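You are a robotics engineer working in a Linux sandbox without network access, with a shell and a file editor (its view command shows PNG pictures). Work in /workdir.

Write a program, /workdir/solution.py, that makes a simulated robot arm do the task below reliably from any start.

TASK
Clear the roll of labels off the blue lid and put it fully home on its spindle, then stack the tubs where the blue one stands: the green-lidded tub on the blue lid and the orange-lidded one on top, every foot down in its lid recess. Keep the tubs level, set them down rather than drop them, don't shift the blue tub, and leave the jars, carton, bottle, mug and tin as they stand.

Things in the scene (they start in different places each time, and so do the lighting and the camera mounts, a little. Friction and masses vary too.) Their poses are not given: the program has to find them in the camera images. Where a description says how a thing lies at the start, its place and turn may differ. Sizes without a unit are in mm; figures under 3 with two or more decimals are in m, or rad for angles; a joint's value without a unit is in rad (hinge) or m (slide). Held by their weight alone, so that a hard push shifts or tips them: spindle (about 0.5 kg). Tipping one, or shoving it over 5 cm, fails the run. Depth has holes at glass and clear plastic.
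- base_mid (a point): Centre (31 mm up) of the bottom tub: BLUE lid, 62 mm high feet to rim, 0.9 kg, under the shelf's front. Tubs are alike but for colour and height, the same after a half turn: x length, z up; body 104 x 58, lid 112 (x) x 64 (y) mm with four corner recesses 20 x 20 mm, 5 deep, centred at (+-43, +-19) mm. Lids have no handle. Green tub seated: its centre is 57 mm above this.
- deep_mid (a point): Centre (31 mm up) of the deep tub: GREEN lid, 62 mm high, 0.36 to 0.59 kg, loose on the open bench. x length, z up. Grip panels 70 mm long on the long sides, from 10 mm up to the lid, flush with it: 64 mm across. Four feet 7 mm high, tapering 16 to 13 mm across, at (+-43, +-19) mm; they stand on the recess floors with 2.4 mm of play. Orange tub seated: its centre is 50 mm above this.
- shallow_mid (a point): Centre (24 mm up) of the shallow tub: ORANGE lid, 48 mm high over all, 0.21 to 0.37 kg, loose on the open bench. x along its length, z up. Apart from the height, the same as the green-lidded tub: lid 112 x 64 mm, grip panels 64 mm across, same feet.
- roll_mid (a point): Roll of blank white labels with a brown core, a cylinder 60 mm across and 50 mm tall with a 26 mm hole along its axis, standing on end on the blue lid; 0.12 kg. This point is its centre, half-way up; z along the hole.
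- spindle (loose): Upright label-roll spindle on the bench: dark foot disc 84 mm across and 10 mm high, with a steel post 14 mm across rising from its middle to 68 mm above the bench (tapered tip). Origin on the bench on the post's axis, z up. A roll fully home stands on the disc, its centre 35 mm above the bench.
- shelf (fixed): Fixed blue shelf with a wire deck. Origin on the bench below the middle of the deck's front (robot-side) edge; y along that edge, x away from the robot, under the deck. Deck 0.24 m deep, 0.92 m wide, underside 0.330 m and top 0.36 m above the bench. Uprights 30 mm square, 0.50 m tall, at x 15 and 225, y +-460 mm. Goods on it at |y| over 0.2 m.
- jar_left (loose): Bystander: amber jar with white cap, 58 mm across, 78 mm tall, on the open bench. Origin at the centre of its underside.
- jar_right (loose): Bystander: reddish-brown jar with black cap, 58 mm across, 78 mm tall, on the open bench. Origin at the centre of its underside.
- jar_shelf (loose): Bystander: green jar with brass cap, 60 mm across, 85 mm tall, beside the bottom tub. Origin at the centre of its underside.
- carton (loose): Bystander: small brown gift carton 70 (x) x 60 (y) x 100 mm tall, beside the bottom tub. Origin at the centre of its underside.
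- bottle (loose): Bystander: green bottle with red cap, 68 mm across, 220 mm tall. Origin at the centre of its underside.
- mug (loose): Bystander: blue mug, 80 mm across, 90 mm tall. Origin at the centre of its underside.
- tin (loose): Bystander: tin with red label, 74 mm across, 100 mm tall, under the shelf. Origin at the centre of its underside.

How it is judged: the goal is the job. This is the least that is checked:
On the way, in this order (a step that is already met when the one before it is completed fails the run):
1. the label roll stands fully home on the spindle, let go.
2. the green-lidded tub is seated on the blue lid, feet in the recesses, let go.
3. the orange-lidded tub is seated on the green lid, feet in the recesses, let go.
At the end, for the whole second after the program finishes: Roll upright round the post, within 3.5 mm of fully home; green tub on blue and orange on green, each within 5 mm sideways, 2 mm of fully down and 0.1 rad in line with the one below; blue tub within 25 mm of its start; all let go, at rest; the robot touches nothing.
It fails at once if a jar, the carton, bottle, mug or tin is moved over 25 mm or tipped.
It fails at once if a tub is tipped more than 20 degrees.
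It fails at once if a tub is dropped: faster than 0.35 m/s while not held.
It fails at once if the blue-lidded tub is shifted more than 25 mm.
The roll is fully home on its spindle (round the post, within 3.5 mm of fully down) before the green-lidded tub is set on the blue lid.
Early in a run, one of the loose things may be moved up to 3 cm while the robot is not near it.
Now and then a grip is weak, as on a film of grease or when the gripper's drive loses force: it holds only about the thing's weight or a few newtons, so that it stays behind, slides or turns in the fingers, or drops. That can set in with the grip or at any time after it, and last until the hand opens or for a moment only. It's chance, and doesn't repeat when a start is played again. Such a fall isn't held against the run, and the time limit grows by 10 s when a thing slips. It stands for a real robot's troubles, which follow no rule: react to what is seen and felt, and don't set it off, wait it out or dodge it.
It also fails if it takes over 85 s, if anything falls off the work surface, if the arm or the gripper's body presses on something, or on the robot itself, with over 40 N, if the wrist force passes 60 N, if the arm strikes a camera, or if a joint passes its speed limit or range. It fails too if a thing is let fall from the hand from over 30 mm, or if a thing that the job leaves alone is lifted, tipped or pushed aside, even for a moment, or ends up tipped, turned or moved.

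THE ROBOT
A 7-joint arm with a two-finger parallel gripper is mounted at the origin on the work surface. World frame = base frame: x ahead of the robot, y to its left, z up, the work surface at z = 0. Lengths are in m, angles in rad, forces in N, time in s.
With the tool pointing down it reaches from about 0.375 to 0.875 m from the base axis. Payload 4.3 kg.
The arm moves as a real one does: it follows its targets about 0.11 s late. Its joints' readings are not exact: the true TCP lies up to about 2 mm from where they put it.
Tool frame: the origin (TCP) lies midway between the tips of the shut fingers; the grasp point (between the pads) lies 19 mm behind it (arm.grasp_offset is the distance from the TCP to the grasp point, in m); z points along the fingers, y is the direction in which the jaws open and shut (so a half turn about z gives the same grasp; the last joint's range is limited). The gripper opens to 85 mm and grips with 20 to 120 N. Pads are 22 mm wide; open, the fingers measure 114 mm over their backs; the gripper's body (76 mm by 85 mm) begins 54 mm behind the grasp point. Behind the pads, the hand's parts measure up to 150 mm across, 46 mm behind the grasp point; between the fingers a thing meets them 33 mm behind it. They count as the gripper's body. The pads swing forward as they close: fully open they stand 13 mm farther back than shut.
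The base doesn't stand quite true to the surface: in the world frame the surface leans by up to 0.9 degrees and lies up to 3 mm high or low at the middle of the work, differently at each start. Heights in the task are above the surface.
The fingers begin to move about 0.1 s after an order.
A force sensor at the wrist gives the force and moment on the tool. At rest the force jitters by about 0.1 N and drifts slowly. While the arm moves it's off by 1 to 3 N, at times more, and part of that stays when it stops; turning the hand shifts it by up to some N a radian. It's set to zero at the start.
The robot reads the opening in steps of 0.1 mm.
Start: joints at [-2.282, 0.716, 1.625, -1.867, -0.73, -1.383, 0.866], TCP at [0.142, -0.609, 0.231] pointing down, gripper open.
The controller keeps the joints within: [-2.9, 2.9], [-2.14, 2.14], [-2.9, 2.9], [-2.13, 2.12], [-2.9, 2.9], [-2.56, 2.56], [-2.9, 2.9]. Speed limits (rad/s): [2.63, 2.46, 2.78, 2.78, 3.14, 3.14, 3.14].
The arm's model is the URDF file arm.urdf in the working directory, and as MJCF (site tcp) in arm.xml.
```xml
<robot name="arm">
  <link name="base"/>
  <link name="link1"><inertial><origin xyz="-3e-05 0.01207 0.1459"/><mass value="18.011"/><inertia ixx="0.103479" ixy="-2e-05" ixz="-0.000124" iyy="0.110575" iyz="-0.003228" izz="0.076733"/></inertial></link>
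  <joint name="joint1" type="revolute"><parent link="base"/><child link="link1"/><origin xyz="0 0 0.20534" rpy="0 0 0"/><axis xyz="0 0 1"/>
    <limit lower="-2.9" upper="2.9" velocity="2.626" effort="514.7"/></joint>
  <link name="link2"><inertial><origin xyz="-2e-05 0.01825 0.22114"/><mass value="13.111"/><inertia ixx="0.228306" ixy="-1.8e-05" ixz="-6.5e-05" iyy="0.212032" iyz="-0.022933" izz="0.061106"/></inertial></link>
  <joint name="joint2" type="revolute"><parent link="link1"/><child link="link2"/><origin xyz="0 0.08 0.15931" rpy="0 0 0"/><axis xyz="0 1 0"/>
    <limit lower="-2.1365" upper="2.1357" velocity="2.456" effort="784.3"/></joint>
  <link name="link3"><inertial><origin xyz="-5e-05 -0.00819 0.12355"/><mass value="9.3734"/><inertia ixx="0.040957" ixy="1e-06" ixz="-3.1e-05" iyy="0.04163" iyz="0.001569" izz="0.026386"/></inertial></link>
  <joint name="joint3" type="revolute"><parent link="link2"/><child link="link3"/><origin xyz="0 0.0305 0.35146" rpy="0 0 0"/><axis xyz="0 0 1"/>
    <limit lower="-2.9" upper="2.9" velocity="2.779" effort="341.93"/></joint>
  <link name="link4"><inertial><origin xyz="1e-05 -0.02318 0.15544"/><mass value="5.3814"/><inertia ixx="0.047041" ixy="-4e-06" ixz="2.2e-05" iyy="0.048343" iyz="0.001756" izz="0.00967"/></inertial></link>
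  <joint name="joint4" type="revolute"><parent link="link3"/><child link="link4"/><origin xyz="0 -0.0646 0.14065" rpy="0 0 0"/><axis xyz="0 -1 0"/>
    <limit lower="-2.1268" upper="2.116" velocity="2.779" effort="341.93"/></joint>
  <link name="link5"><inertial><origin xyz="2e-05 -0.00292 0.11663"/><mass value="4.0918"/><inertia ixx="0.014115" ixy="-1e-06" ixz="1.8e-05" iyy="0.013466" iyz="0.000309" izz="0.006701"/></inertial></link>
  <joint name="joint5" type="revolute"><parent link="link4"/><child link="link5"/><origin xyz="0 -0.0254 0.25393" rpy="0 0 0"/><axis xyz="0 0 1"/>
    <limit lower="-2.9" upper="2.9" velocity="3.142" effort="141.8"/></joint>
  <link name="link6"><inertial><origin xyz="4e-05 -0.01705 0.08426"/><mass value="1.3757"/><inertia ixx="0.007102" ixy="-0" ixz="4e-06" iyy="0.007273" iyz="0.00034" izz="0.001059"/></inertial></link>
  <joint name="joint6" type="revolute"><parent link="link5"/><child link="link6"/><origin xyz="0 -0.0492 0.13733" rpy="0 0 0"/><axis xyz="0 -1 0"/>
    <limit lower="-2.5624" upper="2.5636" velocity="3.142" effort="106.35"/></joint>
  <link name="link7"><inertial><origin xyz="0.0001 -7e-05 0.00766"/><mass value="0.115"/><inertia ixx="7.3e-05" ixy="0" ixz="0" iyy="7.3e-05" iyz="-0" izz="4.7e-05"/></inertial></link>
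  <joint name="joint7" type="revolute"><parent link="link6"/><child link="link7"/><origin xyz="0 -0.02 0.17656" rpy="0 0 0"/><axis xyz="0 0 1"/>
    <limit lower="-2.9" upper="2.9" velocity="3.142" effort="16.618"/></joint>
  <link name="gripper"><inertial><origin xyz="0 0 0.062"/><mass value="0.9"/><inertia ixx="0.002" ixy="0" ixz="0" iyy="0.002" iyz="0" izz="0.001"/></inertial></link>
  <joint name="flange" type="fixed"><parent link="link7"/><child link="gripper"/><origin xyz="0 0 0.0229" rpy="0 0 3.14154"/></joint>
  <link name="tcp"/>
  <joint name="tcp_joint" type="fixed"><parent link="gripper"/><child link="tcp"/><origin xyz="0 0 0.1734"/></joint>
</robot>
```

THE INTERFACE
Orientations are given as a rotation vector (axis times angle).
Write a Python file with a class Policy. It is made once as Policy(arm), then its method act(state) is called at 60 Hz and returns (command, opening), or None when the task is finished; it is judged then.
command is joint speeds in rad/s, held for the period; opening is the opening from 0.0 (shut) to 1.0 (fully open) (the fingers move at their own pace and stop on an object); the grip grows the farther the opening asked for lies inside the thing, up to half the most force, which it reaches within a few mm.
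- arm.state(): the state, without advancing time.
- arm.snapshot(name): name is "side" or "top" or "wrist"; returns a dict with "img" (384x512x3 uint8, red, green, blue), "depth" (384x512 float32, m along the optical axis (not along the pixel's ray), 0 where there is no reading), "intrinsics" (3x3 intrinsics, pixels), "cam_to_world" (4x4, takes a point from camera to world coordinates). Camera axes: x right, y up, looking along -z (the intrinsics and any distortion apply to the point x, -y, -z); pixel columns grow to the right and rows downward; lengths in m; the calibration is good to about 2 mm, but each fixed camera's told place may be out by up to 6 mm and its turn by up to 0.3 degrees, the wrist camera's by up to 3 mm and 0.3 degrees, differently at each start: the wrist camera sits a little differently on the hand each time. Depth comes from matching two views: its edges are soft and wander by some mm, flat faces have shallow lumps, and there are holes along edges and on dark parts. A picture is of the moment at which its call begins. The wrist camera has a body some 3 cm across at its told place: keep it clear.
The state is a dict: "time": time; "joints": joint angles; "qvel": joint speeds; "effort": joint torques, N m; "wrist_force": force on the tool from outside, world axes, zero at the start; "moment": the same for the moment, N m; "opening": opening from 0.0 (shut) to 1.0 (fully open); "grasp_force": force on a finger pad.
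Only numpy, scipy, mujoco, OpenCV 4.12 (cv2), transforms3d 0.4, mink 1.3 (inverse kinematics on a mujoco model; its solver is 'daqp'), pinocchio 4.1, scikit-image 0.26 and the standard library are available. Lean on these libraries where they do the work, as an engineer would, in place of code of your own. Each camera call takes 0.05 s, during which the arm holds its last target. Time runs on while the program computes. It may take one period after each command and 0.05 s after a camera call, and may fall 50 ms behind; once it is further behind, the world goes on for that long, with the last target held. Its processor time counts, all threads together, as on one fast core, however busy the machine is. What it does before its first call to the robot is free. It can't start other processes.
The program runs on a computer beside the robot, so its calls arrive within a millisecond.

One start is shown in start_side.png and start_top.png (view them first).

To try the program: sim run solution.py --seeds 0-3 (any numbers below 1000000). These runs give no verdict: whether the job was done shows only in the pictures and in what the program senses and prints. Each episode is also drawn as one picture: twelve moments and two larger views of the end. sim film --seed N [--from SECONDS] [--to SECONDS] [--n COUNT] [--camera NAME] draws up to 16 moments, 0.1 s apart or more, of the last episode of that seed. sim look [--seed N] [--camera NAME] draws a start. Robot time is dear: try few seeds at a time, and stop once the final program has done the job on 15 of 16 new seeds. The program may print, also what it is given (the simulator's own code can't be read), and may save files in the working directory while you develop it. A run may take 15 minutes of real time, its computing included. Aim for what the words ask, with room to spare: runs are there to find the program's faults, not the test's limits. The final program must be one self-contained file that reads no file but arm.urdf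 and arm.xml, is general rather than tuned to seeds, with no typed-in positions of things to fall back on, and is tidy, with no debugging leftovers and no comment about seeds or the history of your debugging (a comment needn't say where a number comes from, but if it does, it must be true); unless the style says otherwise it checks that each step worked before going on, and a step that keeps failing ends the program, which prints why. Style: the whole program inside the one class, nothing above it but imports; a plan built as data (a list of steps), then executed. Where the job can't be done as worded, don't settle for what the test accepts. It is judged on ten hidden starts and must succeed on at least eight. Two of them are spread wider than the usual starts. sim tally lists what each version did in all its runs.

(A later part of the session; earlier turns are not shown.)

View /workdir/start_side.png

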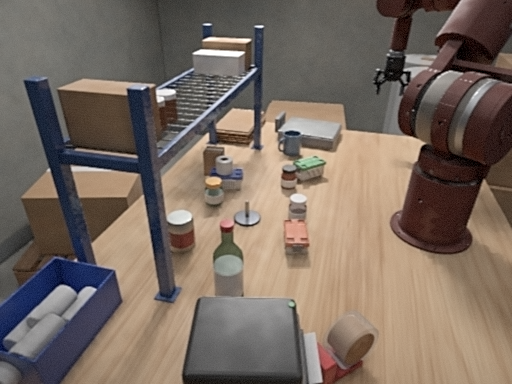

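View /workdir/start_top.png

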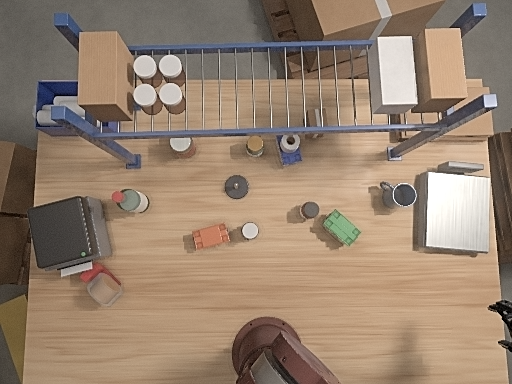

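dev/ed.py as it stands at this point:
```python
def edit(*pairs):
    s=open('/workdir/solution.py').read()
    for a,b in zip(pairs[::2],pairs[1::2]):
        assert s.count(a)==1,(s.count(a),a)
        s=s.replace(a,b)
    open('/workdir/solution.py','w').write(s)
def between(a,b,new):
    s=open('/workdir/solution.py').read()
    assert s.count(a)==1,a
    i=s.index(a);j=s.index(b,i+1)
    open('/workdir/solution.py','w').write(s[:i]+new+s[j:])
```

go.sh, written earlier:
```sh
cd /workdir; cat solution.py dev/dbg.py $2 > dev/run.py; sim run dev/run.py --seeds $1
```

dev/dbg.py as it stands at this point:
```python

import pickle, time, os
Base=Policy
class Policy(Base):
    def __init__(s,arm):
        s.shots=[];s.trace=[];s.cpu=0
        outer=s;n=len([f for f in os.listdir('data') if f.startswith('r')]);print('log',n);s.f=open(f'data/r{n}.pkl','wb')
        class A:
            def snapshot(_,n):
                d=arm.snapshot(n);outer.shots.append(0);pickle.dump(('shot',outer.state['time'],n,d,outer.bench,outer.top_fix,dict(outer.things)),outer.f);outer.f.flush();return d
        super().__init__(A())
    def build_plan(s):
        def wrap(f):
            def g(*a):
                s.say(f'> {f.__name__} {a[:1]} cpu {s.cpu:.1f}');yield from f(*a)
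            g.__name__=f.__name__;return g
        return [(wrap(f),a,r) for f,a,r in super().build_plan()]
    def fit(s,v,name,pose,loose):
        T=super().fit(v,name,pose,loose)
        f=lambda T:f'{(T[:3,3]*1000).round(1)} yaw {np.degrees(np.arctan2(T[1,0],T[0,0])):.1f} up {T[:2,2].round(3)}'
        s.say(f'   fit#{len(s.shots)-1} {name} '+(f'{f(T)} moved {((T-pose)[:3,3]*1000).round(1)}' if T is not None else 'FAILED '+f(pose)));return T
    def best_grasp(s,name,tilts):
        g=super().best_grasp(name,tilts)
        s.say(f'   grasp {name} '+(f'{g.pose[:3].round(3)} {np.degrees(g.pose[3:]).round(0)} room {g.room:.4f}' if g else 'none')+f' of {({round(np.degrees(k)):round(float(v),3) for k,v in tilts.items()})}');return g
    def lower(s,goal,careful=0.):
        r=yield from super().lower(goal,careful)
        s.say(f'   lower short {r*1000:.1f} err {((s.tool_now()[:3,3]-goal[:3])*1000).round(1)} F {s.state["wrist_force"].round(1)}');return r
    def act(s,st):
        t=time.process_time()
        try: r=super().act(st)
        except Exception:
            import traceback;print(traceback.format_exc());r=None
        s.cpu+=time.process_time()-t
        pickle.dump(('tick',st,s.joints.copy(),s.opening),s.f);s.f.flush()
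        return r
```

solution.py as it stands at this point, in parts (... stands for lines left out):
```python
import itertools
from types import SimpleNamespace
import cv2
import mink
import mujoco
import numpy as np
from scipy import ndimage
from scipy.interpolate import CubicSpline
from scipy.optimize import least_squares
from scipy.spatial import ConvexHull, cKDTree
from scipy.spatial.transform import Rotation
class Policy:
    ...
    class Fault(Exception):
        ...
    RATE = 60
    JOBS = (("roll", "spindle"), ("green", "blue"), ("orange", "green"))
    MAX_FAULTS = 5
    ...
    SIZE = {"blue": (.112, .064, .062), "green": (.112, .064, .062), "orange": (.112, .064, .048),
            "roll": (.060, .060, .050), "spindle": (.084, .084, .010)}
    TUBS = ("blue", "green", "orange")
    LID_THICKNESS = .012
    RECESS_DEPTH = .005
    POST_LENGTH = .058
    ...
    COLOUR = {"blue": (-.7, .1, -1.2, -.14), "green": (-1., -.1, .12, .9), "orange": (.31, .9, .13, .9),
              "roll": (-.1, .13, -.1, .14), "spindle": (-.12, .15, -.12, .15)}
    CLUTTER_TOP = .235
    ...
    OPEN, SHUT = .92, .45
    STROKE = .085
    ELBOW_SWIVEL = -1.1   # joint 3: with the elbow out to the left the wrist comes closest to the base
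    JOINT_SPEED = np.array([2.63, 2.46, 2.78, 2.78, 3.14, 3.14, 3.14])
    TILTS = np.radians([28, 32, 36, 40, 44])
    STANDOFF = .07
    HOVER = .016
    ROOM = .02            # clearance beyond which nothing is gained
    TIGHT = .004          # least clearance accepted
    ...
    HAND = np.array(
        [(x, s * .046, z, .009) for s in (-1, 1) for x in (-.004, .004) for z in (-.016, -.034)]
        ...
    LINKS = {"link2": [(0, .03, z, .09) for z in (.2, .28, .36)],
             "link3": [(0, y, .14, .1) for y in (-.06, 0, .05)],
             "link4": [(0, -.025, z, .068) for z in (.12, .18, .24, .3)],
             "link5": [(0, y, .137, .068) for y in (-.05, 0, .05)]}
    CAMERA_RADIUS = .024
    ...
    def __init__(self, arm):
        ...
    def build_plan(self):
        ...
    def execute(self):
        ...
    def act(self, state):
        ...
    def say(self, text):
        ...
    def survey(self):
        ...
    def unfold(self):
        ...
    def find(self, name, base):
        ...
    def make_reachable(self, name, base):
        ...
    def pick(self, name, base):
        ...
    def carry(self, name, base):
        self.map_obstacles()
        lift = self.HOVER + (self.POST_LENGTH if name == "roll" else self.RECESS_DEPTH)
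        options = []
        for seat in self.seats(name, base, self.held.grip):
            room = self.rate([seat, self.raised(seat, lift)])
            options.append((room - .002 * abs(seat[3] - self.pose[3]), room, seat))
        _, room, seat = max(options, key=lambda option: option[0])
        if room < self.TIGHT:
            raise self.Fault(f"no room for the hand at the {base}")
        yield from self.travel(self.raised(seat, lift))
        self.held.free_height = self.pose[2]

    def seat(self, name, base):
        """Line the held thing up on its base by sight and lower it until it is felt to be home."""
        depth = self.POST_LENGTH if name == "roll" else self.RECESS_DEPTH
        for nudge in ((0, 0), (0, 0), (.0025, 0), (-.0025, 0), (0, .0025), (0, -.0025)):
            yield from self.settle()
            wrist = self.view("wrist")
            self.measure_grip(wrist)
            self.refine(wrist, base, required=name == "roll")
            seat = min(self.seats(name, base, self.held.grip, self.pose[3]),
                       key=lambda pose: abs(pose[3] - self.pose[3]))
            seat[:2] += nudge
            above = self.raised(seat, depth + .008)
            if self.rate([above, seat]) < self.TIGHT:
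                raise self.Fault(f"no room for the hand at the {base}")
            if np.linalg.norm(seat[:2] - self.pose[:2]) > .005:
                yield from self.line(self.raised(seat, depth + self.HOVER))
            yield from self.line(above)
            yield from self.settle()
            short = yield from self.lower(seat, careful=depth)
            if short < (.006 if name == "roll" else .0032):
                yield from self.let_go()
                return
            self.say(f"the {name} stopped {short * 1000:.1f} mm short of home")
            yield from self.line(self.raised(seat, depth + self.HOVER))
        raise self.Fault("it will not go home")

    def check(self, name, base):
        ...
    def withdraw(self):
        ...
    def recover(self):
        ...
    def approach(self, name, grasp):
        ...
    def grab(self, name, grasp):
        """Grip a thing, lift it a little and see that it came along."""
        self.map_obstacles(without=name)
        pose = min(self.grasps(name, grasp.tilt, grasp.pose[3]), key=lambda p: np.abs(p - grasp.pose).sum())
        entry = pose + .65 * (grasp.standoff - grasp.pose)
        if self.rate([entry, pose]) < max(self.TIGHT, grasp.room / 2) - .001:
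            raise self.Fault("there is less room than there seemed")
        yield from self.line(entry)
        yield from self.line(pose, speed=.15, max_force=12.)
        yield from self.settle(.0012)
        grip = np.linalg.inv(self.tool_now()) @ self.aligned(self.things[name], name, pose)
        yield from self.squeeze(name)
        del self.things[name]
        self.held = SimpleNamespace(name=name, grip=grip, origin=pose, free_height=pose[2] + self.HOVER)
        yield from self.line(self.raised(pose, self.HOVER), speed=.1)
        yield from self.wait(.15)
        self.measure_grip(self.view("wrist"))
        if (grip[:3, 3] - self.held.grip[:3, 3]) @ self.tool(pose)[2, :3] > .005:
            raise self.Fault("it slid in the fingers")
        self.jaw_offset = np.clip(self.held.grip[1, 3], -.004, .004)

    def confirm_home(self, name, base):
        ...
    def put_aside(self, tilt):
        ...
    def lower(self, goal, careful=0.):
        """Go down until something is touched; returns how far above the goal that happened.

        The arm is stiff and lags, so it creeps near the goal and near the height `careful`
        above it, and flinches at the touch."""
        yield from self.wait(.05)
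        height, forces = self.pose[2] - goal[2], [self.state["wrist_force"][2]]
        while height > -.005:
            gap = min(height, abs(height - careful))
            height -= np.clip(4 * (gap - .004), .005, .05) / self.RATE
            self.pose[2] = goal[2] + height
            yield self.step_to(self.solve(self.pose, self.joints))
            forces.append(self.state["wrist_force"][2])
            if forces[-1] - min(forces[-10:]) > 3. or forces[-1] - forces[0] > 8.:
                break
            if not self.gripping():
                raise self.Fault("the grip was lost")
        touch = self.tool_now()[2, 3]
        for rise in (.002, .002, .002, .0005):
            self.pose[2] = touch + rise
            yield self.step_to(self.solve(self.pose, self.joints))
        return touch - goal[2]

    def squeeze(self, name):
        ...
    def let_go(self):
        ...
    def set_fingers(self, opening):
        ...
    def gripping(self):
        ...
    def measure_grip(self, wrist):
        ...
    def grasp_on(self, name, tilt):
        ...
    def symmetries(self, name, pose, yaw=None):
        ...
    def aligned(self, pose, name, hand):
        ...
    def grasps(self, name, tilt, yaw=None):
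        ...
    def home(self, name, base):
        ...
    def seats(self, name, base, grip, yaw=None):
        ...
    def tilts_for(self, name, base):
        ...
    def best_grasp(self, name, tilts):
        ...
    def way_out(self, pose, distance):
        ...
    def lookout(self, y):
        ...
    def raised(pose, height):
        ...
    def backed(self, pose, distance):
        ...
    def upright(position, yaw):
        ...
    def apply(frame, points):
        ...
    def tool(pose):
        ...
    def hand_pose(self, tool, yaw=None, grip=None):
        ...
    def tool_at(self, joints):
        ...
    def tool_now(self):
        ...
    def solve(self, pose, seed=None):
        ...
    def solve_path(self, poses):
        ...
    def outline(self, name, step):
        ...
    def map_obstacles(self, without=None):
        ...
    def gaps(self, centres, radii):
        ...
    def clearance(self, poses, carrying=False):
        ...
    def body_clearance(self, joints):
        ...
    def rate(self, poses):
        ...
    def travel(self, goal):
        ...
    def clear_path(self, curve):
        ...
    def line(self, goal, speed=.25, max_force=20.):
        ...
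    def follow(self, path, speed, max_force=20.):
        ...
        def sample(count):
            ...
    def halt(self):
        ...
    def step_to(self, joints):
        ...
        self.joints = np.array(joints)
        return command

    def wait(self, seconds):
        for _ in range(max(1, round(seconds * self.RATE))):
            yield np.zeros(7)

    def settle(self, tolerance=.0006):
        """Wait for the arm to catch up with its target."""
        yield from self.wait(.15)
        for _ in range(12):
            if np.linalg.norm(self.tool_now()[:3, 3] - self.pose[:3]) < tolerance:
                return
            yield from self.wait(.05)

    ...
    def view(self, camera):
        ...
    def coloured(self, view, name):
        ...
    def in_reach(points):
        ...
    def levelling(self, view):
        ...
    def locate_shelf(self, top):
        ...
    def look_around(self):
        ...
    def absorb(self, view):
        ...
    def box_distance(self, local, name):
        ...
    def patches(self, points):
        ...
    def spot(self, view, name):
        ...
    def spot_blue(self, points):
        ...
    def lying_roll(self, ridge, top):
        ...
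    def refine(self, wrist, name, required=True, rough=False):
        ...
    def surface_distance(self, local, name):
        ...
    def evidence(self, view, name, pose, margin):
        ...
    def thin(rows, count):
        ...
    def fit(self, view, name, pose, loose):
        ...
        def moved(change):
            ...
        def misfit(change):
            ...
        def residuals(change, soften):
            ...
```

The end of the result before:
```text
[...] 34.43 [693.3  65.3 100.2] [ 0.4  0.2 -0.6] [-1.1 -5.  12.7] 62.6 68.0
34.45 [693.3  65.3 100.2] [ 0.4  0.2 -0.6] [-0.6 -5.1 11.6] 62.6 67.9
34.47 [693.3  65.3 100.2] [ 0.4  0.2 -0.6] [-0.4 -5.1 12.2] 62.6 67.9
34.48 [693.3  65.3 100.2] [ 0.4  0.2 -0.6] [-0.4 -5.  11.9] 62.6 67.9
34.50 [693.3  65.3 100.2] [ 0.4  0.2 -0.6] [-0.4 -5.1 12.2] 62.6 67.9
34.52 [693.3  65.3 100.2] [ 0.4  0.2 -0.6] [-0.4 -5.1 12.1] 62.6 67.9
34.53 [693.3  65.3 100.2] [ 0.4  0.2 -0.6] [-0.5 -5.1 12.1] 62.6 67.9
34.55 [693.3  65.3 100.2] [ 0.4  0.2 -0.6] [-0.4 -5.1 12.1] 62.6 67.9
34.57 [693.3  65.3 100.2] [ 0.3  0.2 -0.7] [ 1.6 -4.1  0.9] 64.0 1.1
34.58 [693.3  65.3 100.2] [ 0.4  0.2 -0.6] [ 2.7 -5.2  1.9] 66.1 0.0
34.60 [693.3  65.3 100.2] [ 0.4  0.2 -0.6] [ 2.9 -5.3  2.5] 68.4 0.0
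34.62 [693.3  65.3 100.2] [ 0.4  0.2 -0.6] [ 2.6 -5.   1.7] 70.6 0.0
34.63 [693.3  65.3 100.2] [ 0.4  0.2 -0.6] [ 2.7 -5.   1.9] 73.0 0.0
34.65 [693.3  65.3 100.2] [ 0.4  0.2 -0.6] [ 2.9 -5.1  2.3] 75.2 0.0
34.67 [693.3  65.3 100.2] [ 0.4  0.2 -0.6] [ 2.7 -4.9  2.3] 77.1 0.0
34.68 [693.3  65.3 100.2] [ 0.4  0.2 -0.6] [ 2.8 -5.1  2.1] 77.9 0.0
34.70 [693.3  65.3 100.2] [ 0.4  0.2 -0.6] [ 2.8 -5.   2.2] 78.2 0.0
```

```bash
cd /workdir/dev; python - <<'E'
from ed import *
edit('''        yield from self.travel(self.raised(seat, lift))
''','''        yield from self.travel(self.way_out(self.raised(seat, lift), .02))
''',
'''            yield from self.settle()
            wrist = self.view("wrist")
''','''            yield from self.wait(.25)
            wrist = self.view("wrist")
''',
'''            if np.linalg.norm(seat[:2] - self.pose[:2]) > .005:
                yield from self.line(self.raised(seat, depth + self.HOVER))
            yield from self.line(above)
''','''            yield from self.line(above, speed=.1)
''',
'yield from self.settle(.0012)','yield from self.settle()',
'''    def settle(self, tolerance=.0006):''','''    def settle(self):''',
'''        for _ in range(12):
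            if np.linalg.norm(self.tool_now()[:3, 3] - self.pose[:3]) < tolerance:''','''        for _ in range(6):
            if np.linalg.norm(self.tool_now()[:3, 3] - self.pose[:3]) < .0012:''',
'''            height -= np.clip(4 * (gap - .004), .005, .05) / self.RATE''','''            height -= np.clip(5 * (gap - .003), .005, .05) / self.RATE''',
'''            if not self.gripping():
                raise self.Fault("the grip was lost")
        touch''','''            if not self.gripping():
                raise self.Fault("the grip was lost")
        touch''')
s=open('dbg.py').read()
s=s.replace("s.say(f'> {f.__name__} {a[:1]} cpu {s.cpu:.1f}');yield","yield")
s=s.replace("        pickle.dump(('tick'","""        g=st['grasp_force']
        if s.held and g<40 and st['time']-getattr(s,'wk',-9)>3: s.wk=st['time'];s.say(f'   WEAK {g:.0f}')
        pickle.dump(('tick'""")
open('dbg.py','w').write(s)
E
bash go.sh 1,3,10 2>&1 | cut -c1-170
```

```text
seed 1: ran (35.43 s, 0.38 s of it while the program computed)
  peaks (forces smoothed over 0.04 s; joint_speed as a share of its limit): {'wrist_N': 24.53, 'joint_speed': 0.7}
  printed:
    log 2
      2.6 s     grasp roll [0.681 0.009 0.085] [ 0. 28.] room 0.0200 of {28: 0.02, 32: 0.02, 36: 0.02, 40: 0.02, 44: 0.02}
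      3.8 s     fit#6 roll [670.3   8.6 111. ] yaw 170.7 up [ 0.003 -0.01 ] moved [-1.6  0.  -0.9]
      3.8 s     fit#6 blue [668.5  10.2  60.8] yaw -0.3 up [0.008 0.003] moved [  4.1 -10.7  -1.6]
      6.2 s     fit#7 roll [667.3   8.1 125.8] yaw -0.1 up [ 0.007 -0.002] moved [ 1.4  0.  -0.9]
      7.3 s     fit#8 roll [493.1  84.9 155.7] yaw -14.6 up [-0.002  0.002] moved [-0.   0.3 -0. ]
      7.3 s     fit#8 spindle [485.1  63.7  10.5] yaw 63.4 up [0. 0.] moved [ 1.  -0.8 -0.7]
     12.9 s     lower short -0.7 err [ 0.2  0.4 -0.8] F [-8.8  4.4 15.5]
     13.9 s     fit#9 roll [485.3  63.6  60. ] yaw -15.0 up [-0.    -0.007] moved [-0.  -0.9  0.4]
     13.9 s  roll on spindle: 0.3 mm aside, -0.4 mm up, turned 0.000 rad, leaning 0.007 rad
     13.9 s     grasp green [0.445 0.294 0.035] [44. 28.] room 0.0044 of {28: 0.02, 32: 0.02, 36: 0.02, 40: 0.02, 44: 0.02}
     13.9 s     grasp green [0.438 0.287 0.035] [44. -0.] room 0.0058 of {0: 0.02, 15: 0.02, -15: 0.02, 30: 0.02, -30: 0.02}
     13.9 s     grasp green [0.445 0.294 0.035] [44. 28.] room 0.0044 of {28: 0.02, 32: 0.02, 36: 0.02, 40: 0.02, 44: 0.02}
     15.4 s     fit#12 green [444.6 281.2  63. ] yaw 41.9 up [0.003 0.003] moved [ 5.8 -5.8  0.1]
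     17.6 s     fit#13 green [443.1 278.8  78.6] yaw 41.9 up [ 0.008 -0.   ] moved [-1.6 -0.9 -3.6]
     19.7 s     fit#14 green [660.6  11.  156. ] yaw -0.1 up [0.006 0.005] moved [-0.4 -0.3 -0.1]
     19.7 s     fit#14 blue [669.1  10.9  60.8] yaw 0.3 up [0.007 0.003] moved [ 0.6  0.7 -0. ]
     22.9 s     lower short -0.2 err [ 0.3  0.2 -0.3] F [-6.3  2.3  3.2]
     23.8 s     fit#15 green [669.9  10.8 117.8] yaw 0.3 up [0.01  0.002] moved [ 0.1 -0.6  0.3]
     23.8 s     fit#15 blue [668.5  11.1  61.5] yaw -0.1 up [0.007 0.003] moved [-0.6  0.3  0.7]
     23.8 s  green on blue: 1.2 mm aside, -0.6 mm up, turned 0.007 rad, leaning 0.004 rad
     23.8 s     grasp orange [ 0.543 -0.305  0.026] [-37.  36.] room 0.0200 of {36: 0.02, 40: 0.02, 44: 0.02}
     23.8 s     grasp orange [ 0.543 -0.305  0.026] [-37.  36.] room 0.0200 of {36: 0.02, 40: 0.02, 44: 0.02}
     25.2 s     fit#18 orange [ 535.  -305.8   45.4] yaw 142.2 up [0.008 0.001] moved [-4.8  2.9 -0.6]
     27.5 s     fit#19 orange [ 533.3 -306.3   61.1] yaw -38.1 up [0.006 0.012] moved [-0.4  0.4 -2.2]
     29.4 s     fit#20 orange [659.4  11.6 198.2] yaw 0.9 up [0.02  0.013] moved [ 0.1  0.4 -0.2]
     29.4 s     fit#20 green [670.2  10.7 117.8] yaw -0.2 up [0.01  0.002] moved [ 0.3 -0.1 -0. ]
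     32.6 s     lower short 0.1 err [0.3 0.4 0. ] F [-6.8  1.6  3. ]
     33.4 s     fit#21 orange [670.   10.1 160.9] yaw -1.5 up [ 0.003 -0.001] moved [-0.9 -1.4  0.1]
     33.4 s     fit#21 green [670.   11.6 118.2] yaw 0.3 up [0.01  0.002] moved [-0.2  0.9  0.5]
     33.4 s  orange on green: 1.7 mm aside, -0.3 mm up, turned 0.031 rad, leaning 0.007 rad
     34.1 s  done
seed 3: ran (65.43 s, 0.92 s of it while the program computed)
  peaks (forces smoothed over 0.04 s; joint_speed as a share of its limit): {'wrist_N': 31.97, 'joint_speed': 0.7}
  printed:
    log 3
      2.6 s     grasp roll [ 0.672 -0.033  0.085] [ 0. 28.] room 0.0200 of {28: 0.02, 32: 0.02, 36: 0.02, 40: 0.02, 44: 0.02}
      3.7 s     fit#6 roll [660.7 -31.8 111.1] yaw 7.3 up [-0.001  0.001] moved [-2.   1.2 -0.9]
      3.7 s     fit#6 blue [655.3 -30.2  60.9] yaw -9.8 up [ 0.011 -0.006] moved [ 2.6 -0.4 -3.6]
      6.1 s     fit#7 roll [658.2 -29.9 126. ] yaw -0.0 up [0.005 0.003] moved [ 1.2  1.6 -0.8]
      7.5 s     fit#8 roll [ 502.9 -205.3  155.6] yaw -0.0 up [0.    0.007] moved [0.6 0.2 0.1]
      7.5 s     fit#8 spindle [ 481.3 -203.6    8.2] yaw 92.9 up [0.    0.001] moved [ 1.9  0.6 -0.7]
     13.1 s     lower short -0.1 err [ 0.5 -0.  -0.2] F [-0.3 -2.9  5.6]
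     14.0 s     fit#9 roll [ 471.5 -203.1   57.9] yaw 0.0 up [ 0.004 -0.003] moved [-10.2   0.3  -0. ]
     14.0 s  roll on spindle: 9.8 mm aside, -0.3 mm up, turned 0.000 rad, leaning 0.005 rad
     14.0 s  check roll: it is not seated
     14.5 s     grasp roll [ 0.48  -0.207  0.031] [-15.  28.] room 0.0200 of {28: 0.02, 32: 0.02, 36: 0.02, 40: 0.02, 44: 0.02}
     15.2 s     fit#12 roll [ 474.4 -207.7   58. ] yaw 0.0 up [ 0.012 -0.005] moved [ 2.9 -4.6  0.2]
     15.2 s  roll on spindle: 9.0 mm aside, -2.3 mm up, turned 0.000 rad, leaning 0.013 rad
     15.2 s     grasp green none of {28: 0.02, 32: 0.02, 36: 0.02, 40: 0.02, 44: 0.02}
     15.2 s     grasp green [0.519 0.359 0.035] [101.  -0.] room 0.0200 of {0: 0.02, 15: 0.02, -15: 0.02, 30: 0.02, -30: 0.02}
     15.2 s  turning the green tub first
     17.3 s     fit#15 green [518.3 362.7  64.6] yaw 103.1 up [ 0.    -0.007] moved [ 0.4 -0.6 -0.5]
     19.6 s     fit#16 green [519.8 362.1  81.2] yaw 103.1 up [-0.002 -0.009] moved [-0.1 -0.3 -2.1]
     20.5 s     fit#17 green [478.6 347.8  77.1] yaw 62.0 up [0.009 0.009] moved [-0.   0.1 -0. ]
     21.7 s     lower short 2.8 err [0.1 0.8 2.6] F [-1.5  1.  19.5]
     22.4 s     grasp green [0.487 0.359 0.037] [61. 28.] room 0.0200 of {28: 0.02, 32: 0.02, 36: 0.02, 40: 0.02, 44: 0.02}
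     23.4 s     fit#18 green [479.1 350.   64. ] yaw 61.6 up [ 0.    -0.001] moved [-3.  -4.1 -0.4]
     25.7 s     fit#19 green [478.1 348.8  80.3] yaw 61.1 up [ 0.002 -0.003] moved [-0.8 -1.2 -2.5]
     28.0 s     fit#20 green [646.8 -27.2 156.8] yaw -10.0 up [ 0.009 -0.   ] moved [-0.3 -0.3  0. ]
     28.0 s     fit#20 blue [656.4 -26.1  60.9] yaw -4.9 up [ 0.011 -0.005] moved [ 1.1  4.  -0. ]
     30.3 s     lower short 5.4 err [1.2 1.3 5.2] F [ 1.1 -0.1  5.3]
     30.3 s  the green stopped 5.4 mm short of home
     30.8 s     fit#21 green [655.6 -26.1 141. ] yaw -5.1 up [ 0.011 -0.004] moved [-0.1  0.1 -0. ]
     30.8 s     fit#21 blue [655.4 -30.7  60.8] yaw -10.9 up [ 0.011 -0.003] moved [-1.  -4.6 -0.1]
     33.0 s     lower short 5.2 err [1.6 0.5 5.1] F [-0.4 -1.4  0.2]
     33.0 s  the green stopped 5.2 mm short of home
     33.5 s     fit#22 green [655.1 -31.5 141.1] yaw -10.8 up [ 0.008 -0.004] moved [ 0.1 -0.2 -0. ]
     33.5 s     fit#22 blue [656.2 -28.2  60.7] yaw -7.5 up [ 0.01  -0.003] moved [ 0.8  2.5 -0. ]
     35.3 s     lower short 5.7 err [1.1 0.6 5.6] F [-1.2 -1.3  0.8]
     35.3 s  the green stopped 5.7 mm short of home
     35.7 s     fit#23 green [658.7 -28.4 141.3] yaw -7.8 up [ 0.011 -0.004] moved [-0.   0.2  0.1]
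     35.7 s     fit#23 blue [656.  -28.3  60.8] yaw -7.7 up [ 0.01  -0.002] moved [-0.2 -0.1  0. ]
     38.4 s     lower short 0.7 err [0.4 0.5 0.6] F [-1.1 -1.4  1.8]
     39.3 s     fit#24 green [654.5 -28.2 118.2] yaw -7.5 up [0.008 0.002] moved [-0.  -0.6 -0.1]
     39.3 s     fit#24 blue [654.7 -29.   64.5] yaw -9.5 up [ 0.01  -0.002] moved [-1.3 -0.7  3.7]
     39.3 s  green on blue: 1.2 mm aside, -3.3 mm up, turned 0.034 rad, leaning 0.004 rad
     39.3 s  check green: it is not seated
     39.8 s     grasp green [ 0.667 -0.031  0.091] [-7. 28.] room 0.0200 of {28: 0.02, 32: 0.02, 36: 0.02, 40: 0.02, 44: 0.02}
     39.8 s     grasp green [ 0.667 -0.031  0.091] [-7. 28.] room 0.0200 of {28: 0.02, 32: 0.02, 36: 0.02, 40: 0.02, 44: 0.02}
     40.5 s     fit#27 green [654.5 -28.1 118.2] yaw 172.5 up [ 0.009 -0.   ] moved [-2.1  0.4 -0.6]
     40.5 s  green on blue: 1.3 mm aside, -3.4 mm up, turned 0.035 rad, leaning 0.002 rad
     42.9 s     fit#28 green [650.4 -27.2 133.4] yaw -7.9 up [ 0.01 -0.  ] moved [-0.4 -0.2 -0.5]
     43.5 s     fit#29 green [646.6 -25.7 162.7] yaw -9.2 up [0.005 0.001] moved [-0.  -0.2 -0.1]
     43.5 s     fit#29 blue [656. -30.  61.] yaw -9.8 up [ 0.01  -0.001] moved [ 1.3 -1.  -3.5]
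     46.7 s     lower short 0.5 err [0.2 0.5 0.3] F [-2.5  0.8  5.2]
     47.5 s     fit#30 green [656.6 -29.8 118.3] yaw -9.9 up [ 0.008 -0.   ] moved [-0.2 -0.5  0. ]
     47.5 s     fit#30 blue [655.3 -29.3  61.5] yaw -9.2 up [ 0.009 -0.001] moved [-0.7  0.7  0.5]
     47.5 s  green on blue: 0.9 mm aside, -0.2 mm up, turned 0.013 rad, leaning 0.001 rad
     47.5 s     grasp orange none of {32: 0.018, 36: 0.02, 40: 0.02, 44: 0.02}
     47.5 s     grasp orange [0.492 0.127 0.021] [-0. 15.] room 0.0200 of {0: 0.02, 15: 0.02, -15: 0.02, 30: 0.02, -30: 0.02}
     47.5 s  turning the orange tub first
     48.8 s     fit#33 orange [486.5 130.   49. ] yaw -0.5 up [ 0.006 -0.003] moved [-2.7 -0.4 -0.5]
     51.0 s     fit#34 orange [485.  131.4  65. ] yaw -0.1 up [-0.001  0.001] moved [-1.1 -0.8 -1.6]
     52.1 s     fit#35 orange [483.7 129.2  64. ] yaw 39.4 up [-0.007  0.007] moved [-0.2  0.2 -0. ]
     53.5 s     lower short 0.7 err [0.2 0.4 0.7] F [-2.8 -4.  15.1]
     54.3 s     grasp orange [0.494 0.136 0.022] [40. 32.] room 0.0182 of {32: 0.018, 36: 0.02, 40: 0.02, 44: 0.02}
     55.1 s     fit#36 orange [484.  129.8  48. ] yaw 40.0 up [0.002 0.001] moved [ 0.6  0.1 -0.5]
     57.3 s     fit#37 orange [485.1 129.5  64.7] yaw 39.8 up [-0.018 -0.009] moved [-0.9 -0.2 -2.9]
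     59.5 s     fit#38 orange [644.7 -27.7 198.5] yaw -10.0 up [ 0.027 -0.007] moved [-0.1 -0.1 -0.3]
     59.5 s     fit#38 green [657.  -30.8 118.3] yaw -11.0 up [ 0.008 -0.   ] moved [ 0.4 -1.  -0. ]
     62.6 s     lower short -0.1 err [ 0.3  0.4 -0.2] F [-2.2 -1.1  2.9]
     63.4 s     fit#39 orange [657.  -30.7 161.3] yaw -11.0 up [ 0.003 -0.   ] moved [-0.6 -0.1  0.2]
     63.4 s     fit#39 green [656.7 -29.9 118.8] yaw -9.5 up [ 0.007 -0.   ] moved [-0.3  0.9  0.5]
     63.4 s  orange on green: 0.8 mm aside, -0.4 mm up, turned 0.027 rad, leaning 0.005 rad
     64.1 s  done
seed 10: ran (20.12 s, 3.53 s of it while the program computed)
  peaks (forces smoothed over 0.04 s; joint_speed as a share of its limit): {'wrist_N': 16.21, 'joint_speed': 0.71}
  printed:
    log 4
      2.4 s     grasp roll [ 0.688 -0.096  0.085] [-15.  28.] room 0.0200 of {28: 0.02, 32: 0.02, 36: 0.02, 40: 0.02, 44: 0.02}
      3.6 s     fit#6 roll [676.8 -92.8 112.6] yaw 180.0 up [ 0.001 -0.003] moved [-2.4  1.   0.6]
      3.6 s     fit#6 blue [679.  -94.8  62.9] yaw 8.3 up [-0.006  0.   ] moved [ 6.  -6.6  0.3]
      5.6 s     WEAK 25
      6.0 s     fit#7 roll [674.1 -93.7 123.5] yaw -15.1 up [-0.007  0.006] moved [ 1.1 -0.8 -4.9]
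      7.3 s     fit#8 roll [546.   92.9 155.8] yaw -14.7 up [-0.002 -0.003] moved [-0.1 -0.3  0.1]
      7.3 s     fit#8 spindle [549.   93.1  12.3] yaw 74.5 up [-0. -0.] moved [ 2.2  0.1 -0.6]
      8.6 s     WEAK 23
     11.6 s     WEAK 23
     12.7 s     lower short -0.1 err [ 0.3  0.2 -0.3] F [ 2.1  0.7 -0.6]
     13.7 s     fit#9 roll [549.4  92.5  62.2] yaw -15.0 up [0.002 0.002] moved [ 0.1 -0.8  0.1]
     13.7 s  roll on spindle: 0.7 mm aside, -0.2 mm up, turned 0.000 rad, leaning 0.003 rad
     13.7 s     grasp green [0.565 0.221 0.036] [275.  28.] room 0.0189 of {28: 0.02, 32: 0.02, 36: 0.02, 40: 0.02, 44: 0.02}
     13.7 s     grasp green [0.565 0.221 0.036] [275.  28.] room 0.0189 of {28: 0.02, 32: 0.02, 36: 0.02, 40: 0.02, 44: 0.02}
     13.7 s  pick green: no clear way there
     14.9 s     grasp green [0.565 0.221 0.036] [275.  28.] room 0.0171 of {28: 0.02, 32: 0.02, 36: 0.02, 40: 0.02, 44: 0.02}
     14.9 s     grasp green [0.565 0.221 0.036] [275.  28.] room 0.0171 of {28: 0.02, 32: 0.02, 36: 0.02, 40: 0.02, 44: 0.02}
     14.9 s  pick green: no clear way there
     16.1 s     grasp green [0.565 0.221 0.036] [275.  28.] room 0.0171 of {28: 0.02, 32: 0.02, 36: 0.02, 40: 0.02, 44: 0.02}
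     16.1 s     grasp green [0.565 0.221 0.036] [275.  28.] room 0.0171 of {28: 0.02, 32: 0.02, 36: 0.02, 40: 0.02, 44: 0.02}
     16.1 s  pick green: no clear way there
     17.0 s  recovering: the move is out of reach
     17.0 s  recovering: the move is out of reach
     17.0 s  recovering: the move is out of reach
     17.0 s     grasp green [0.575 0.211 0.037] [279.  28.] room 0.0198 of {28: 0.02, 32: 0.02, 36: 0.02, 40: 0.02, 44: 0.02}
     17.0 s     grasp green [0.575 0.211 0.037] [279.  28.] room 0.0198 of {28: 0.02, 32: 0.02, 36: 0.02, 40: 0.02, 44: 0.02}
     17.0 s  pick green: no clear way there
     17.7 s  recovering: the move is out of reach
     17.7 s  recovering: the move is out of reach
     17.7 s  recovering: the move is out of reach
     17.7 s     grasp green [0.575 0.211 0.037] [278.  28.] room 0.0198 of {28: 0.02, 32: 0.02, 36: 0.02, 40: 0.02, 44: 0.02}
     17.7 s     grasp green [0.575 0.211 0.037] [278.  28.] room 0.0198 of {28: 0.02, 32: 0.02, 36: 0.02, 40: 0.02, 44: 0.02}
     17.7 s  pick green: no clear way there
     18.8 s  recovering: the move is out of reach
     18.8 s  recovering: the move is out of reach
     18.8 s  recovering: the move is out of reach
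     18.8 s  giving up: 'pick green' keeps failing (no clear way there)
seed 1 drawn, picture: /workdir/pics/film_19_1.png
seed 3 drawn, picture: /workdir/pics/film_19_3.png
seed 10 drawn, picture: /workdir/pics/film_19_10.png
3 run
```

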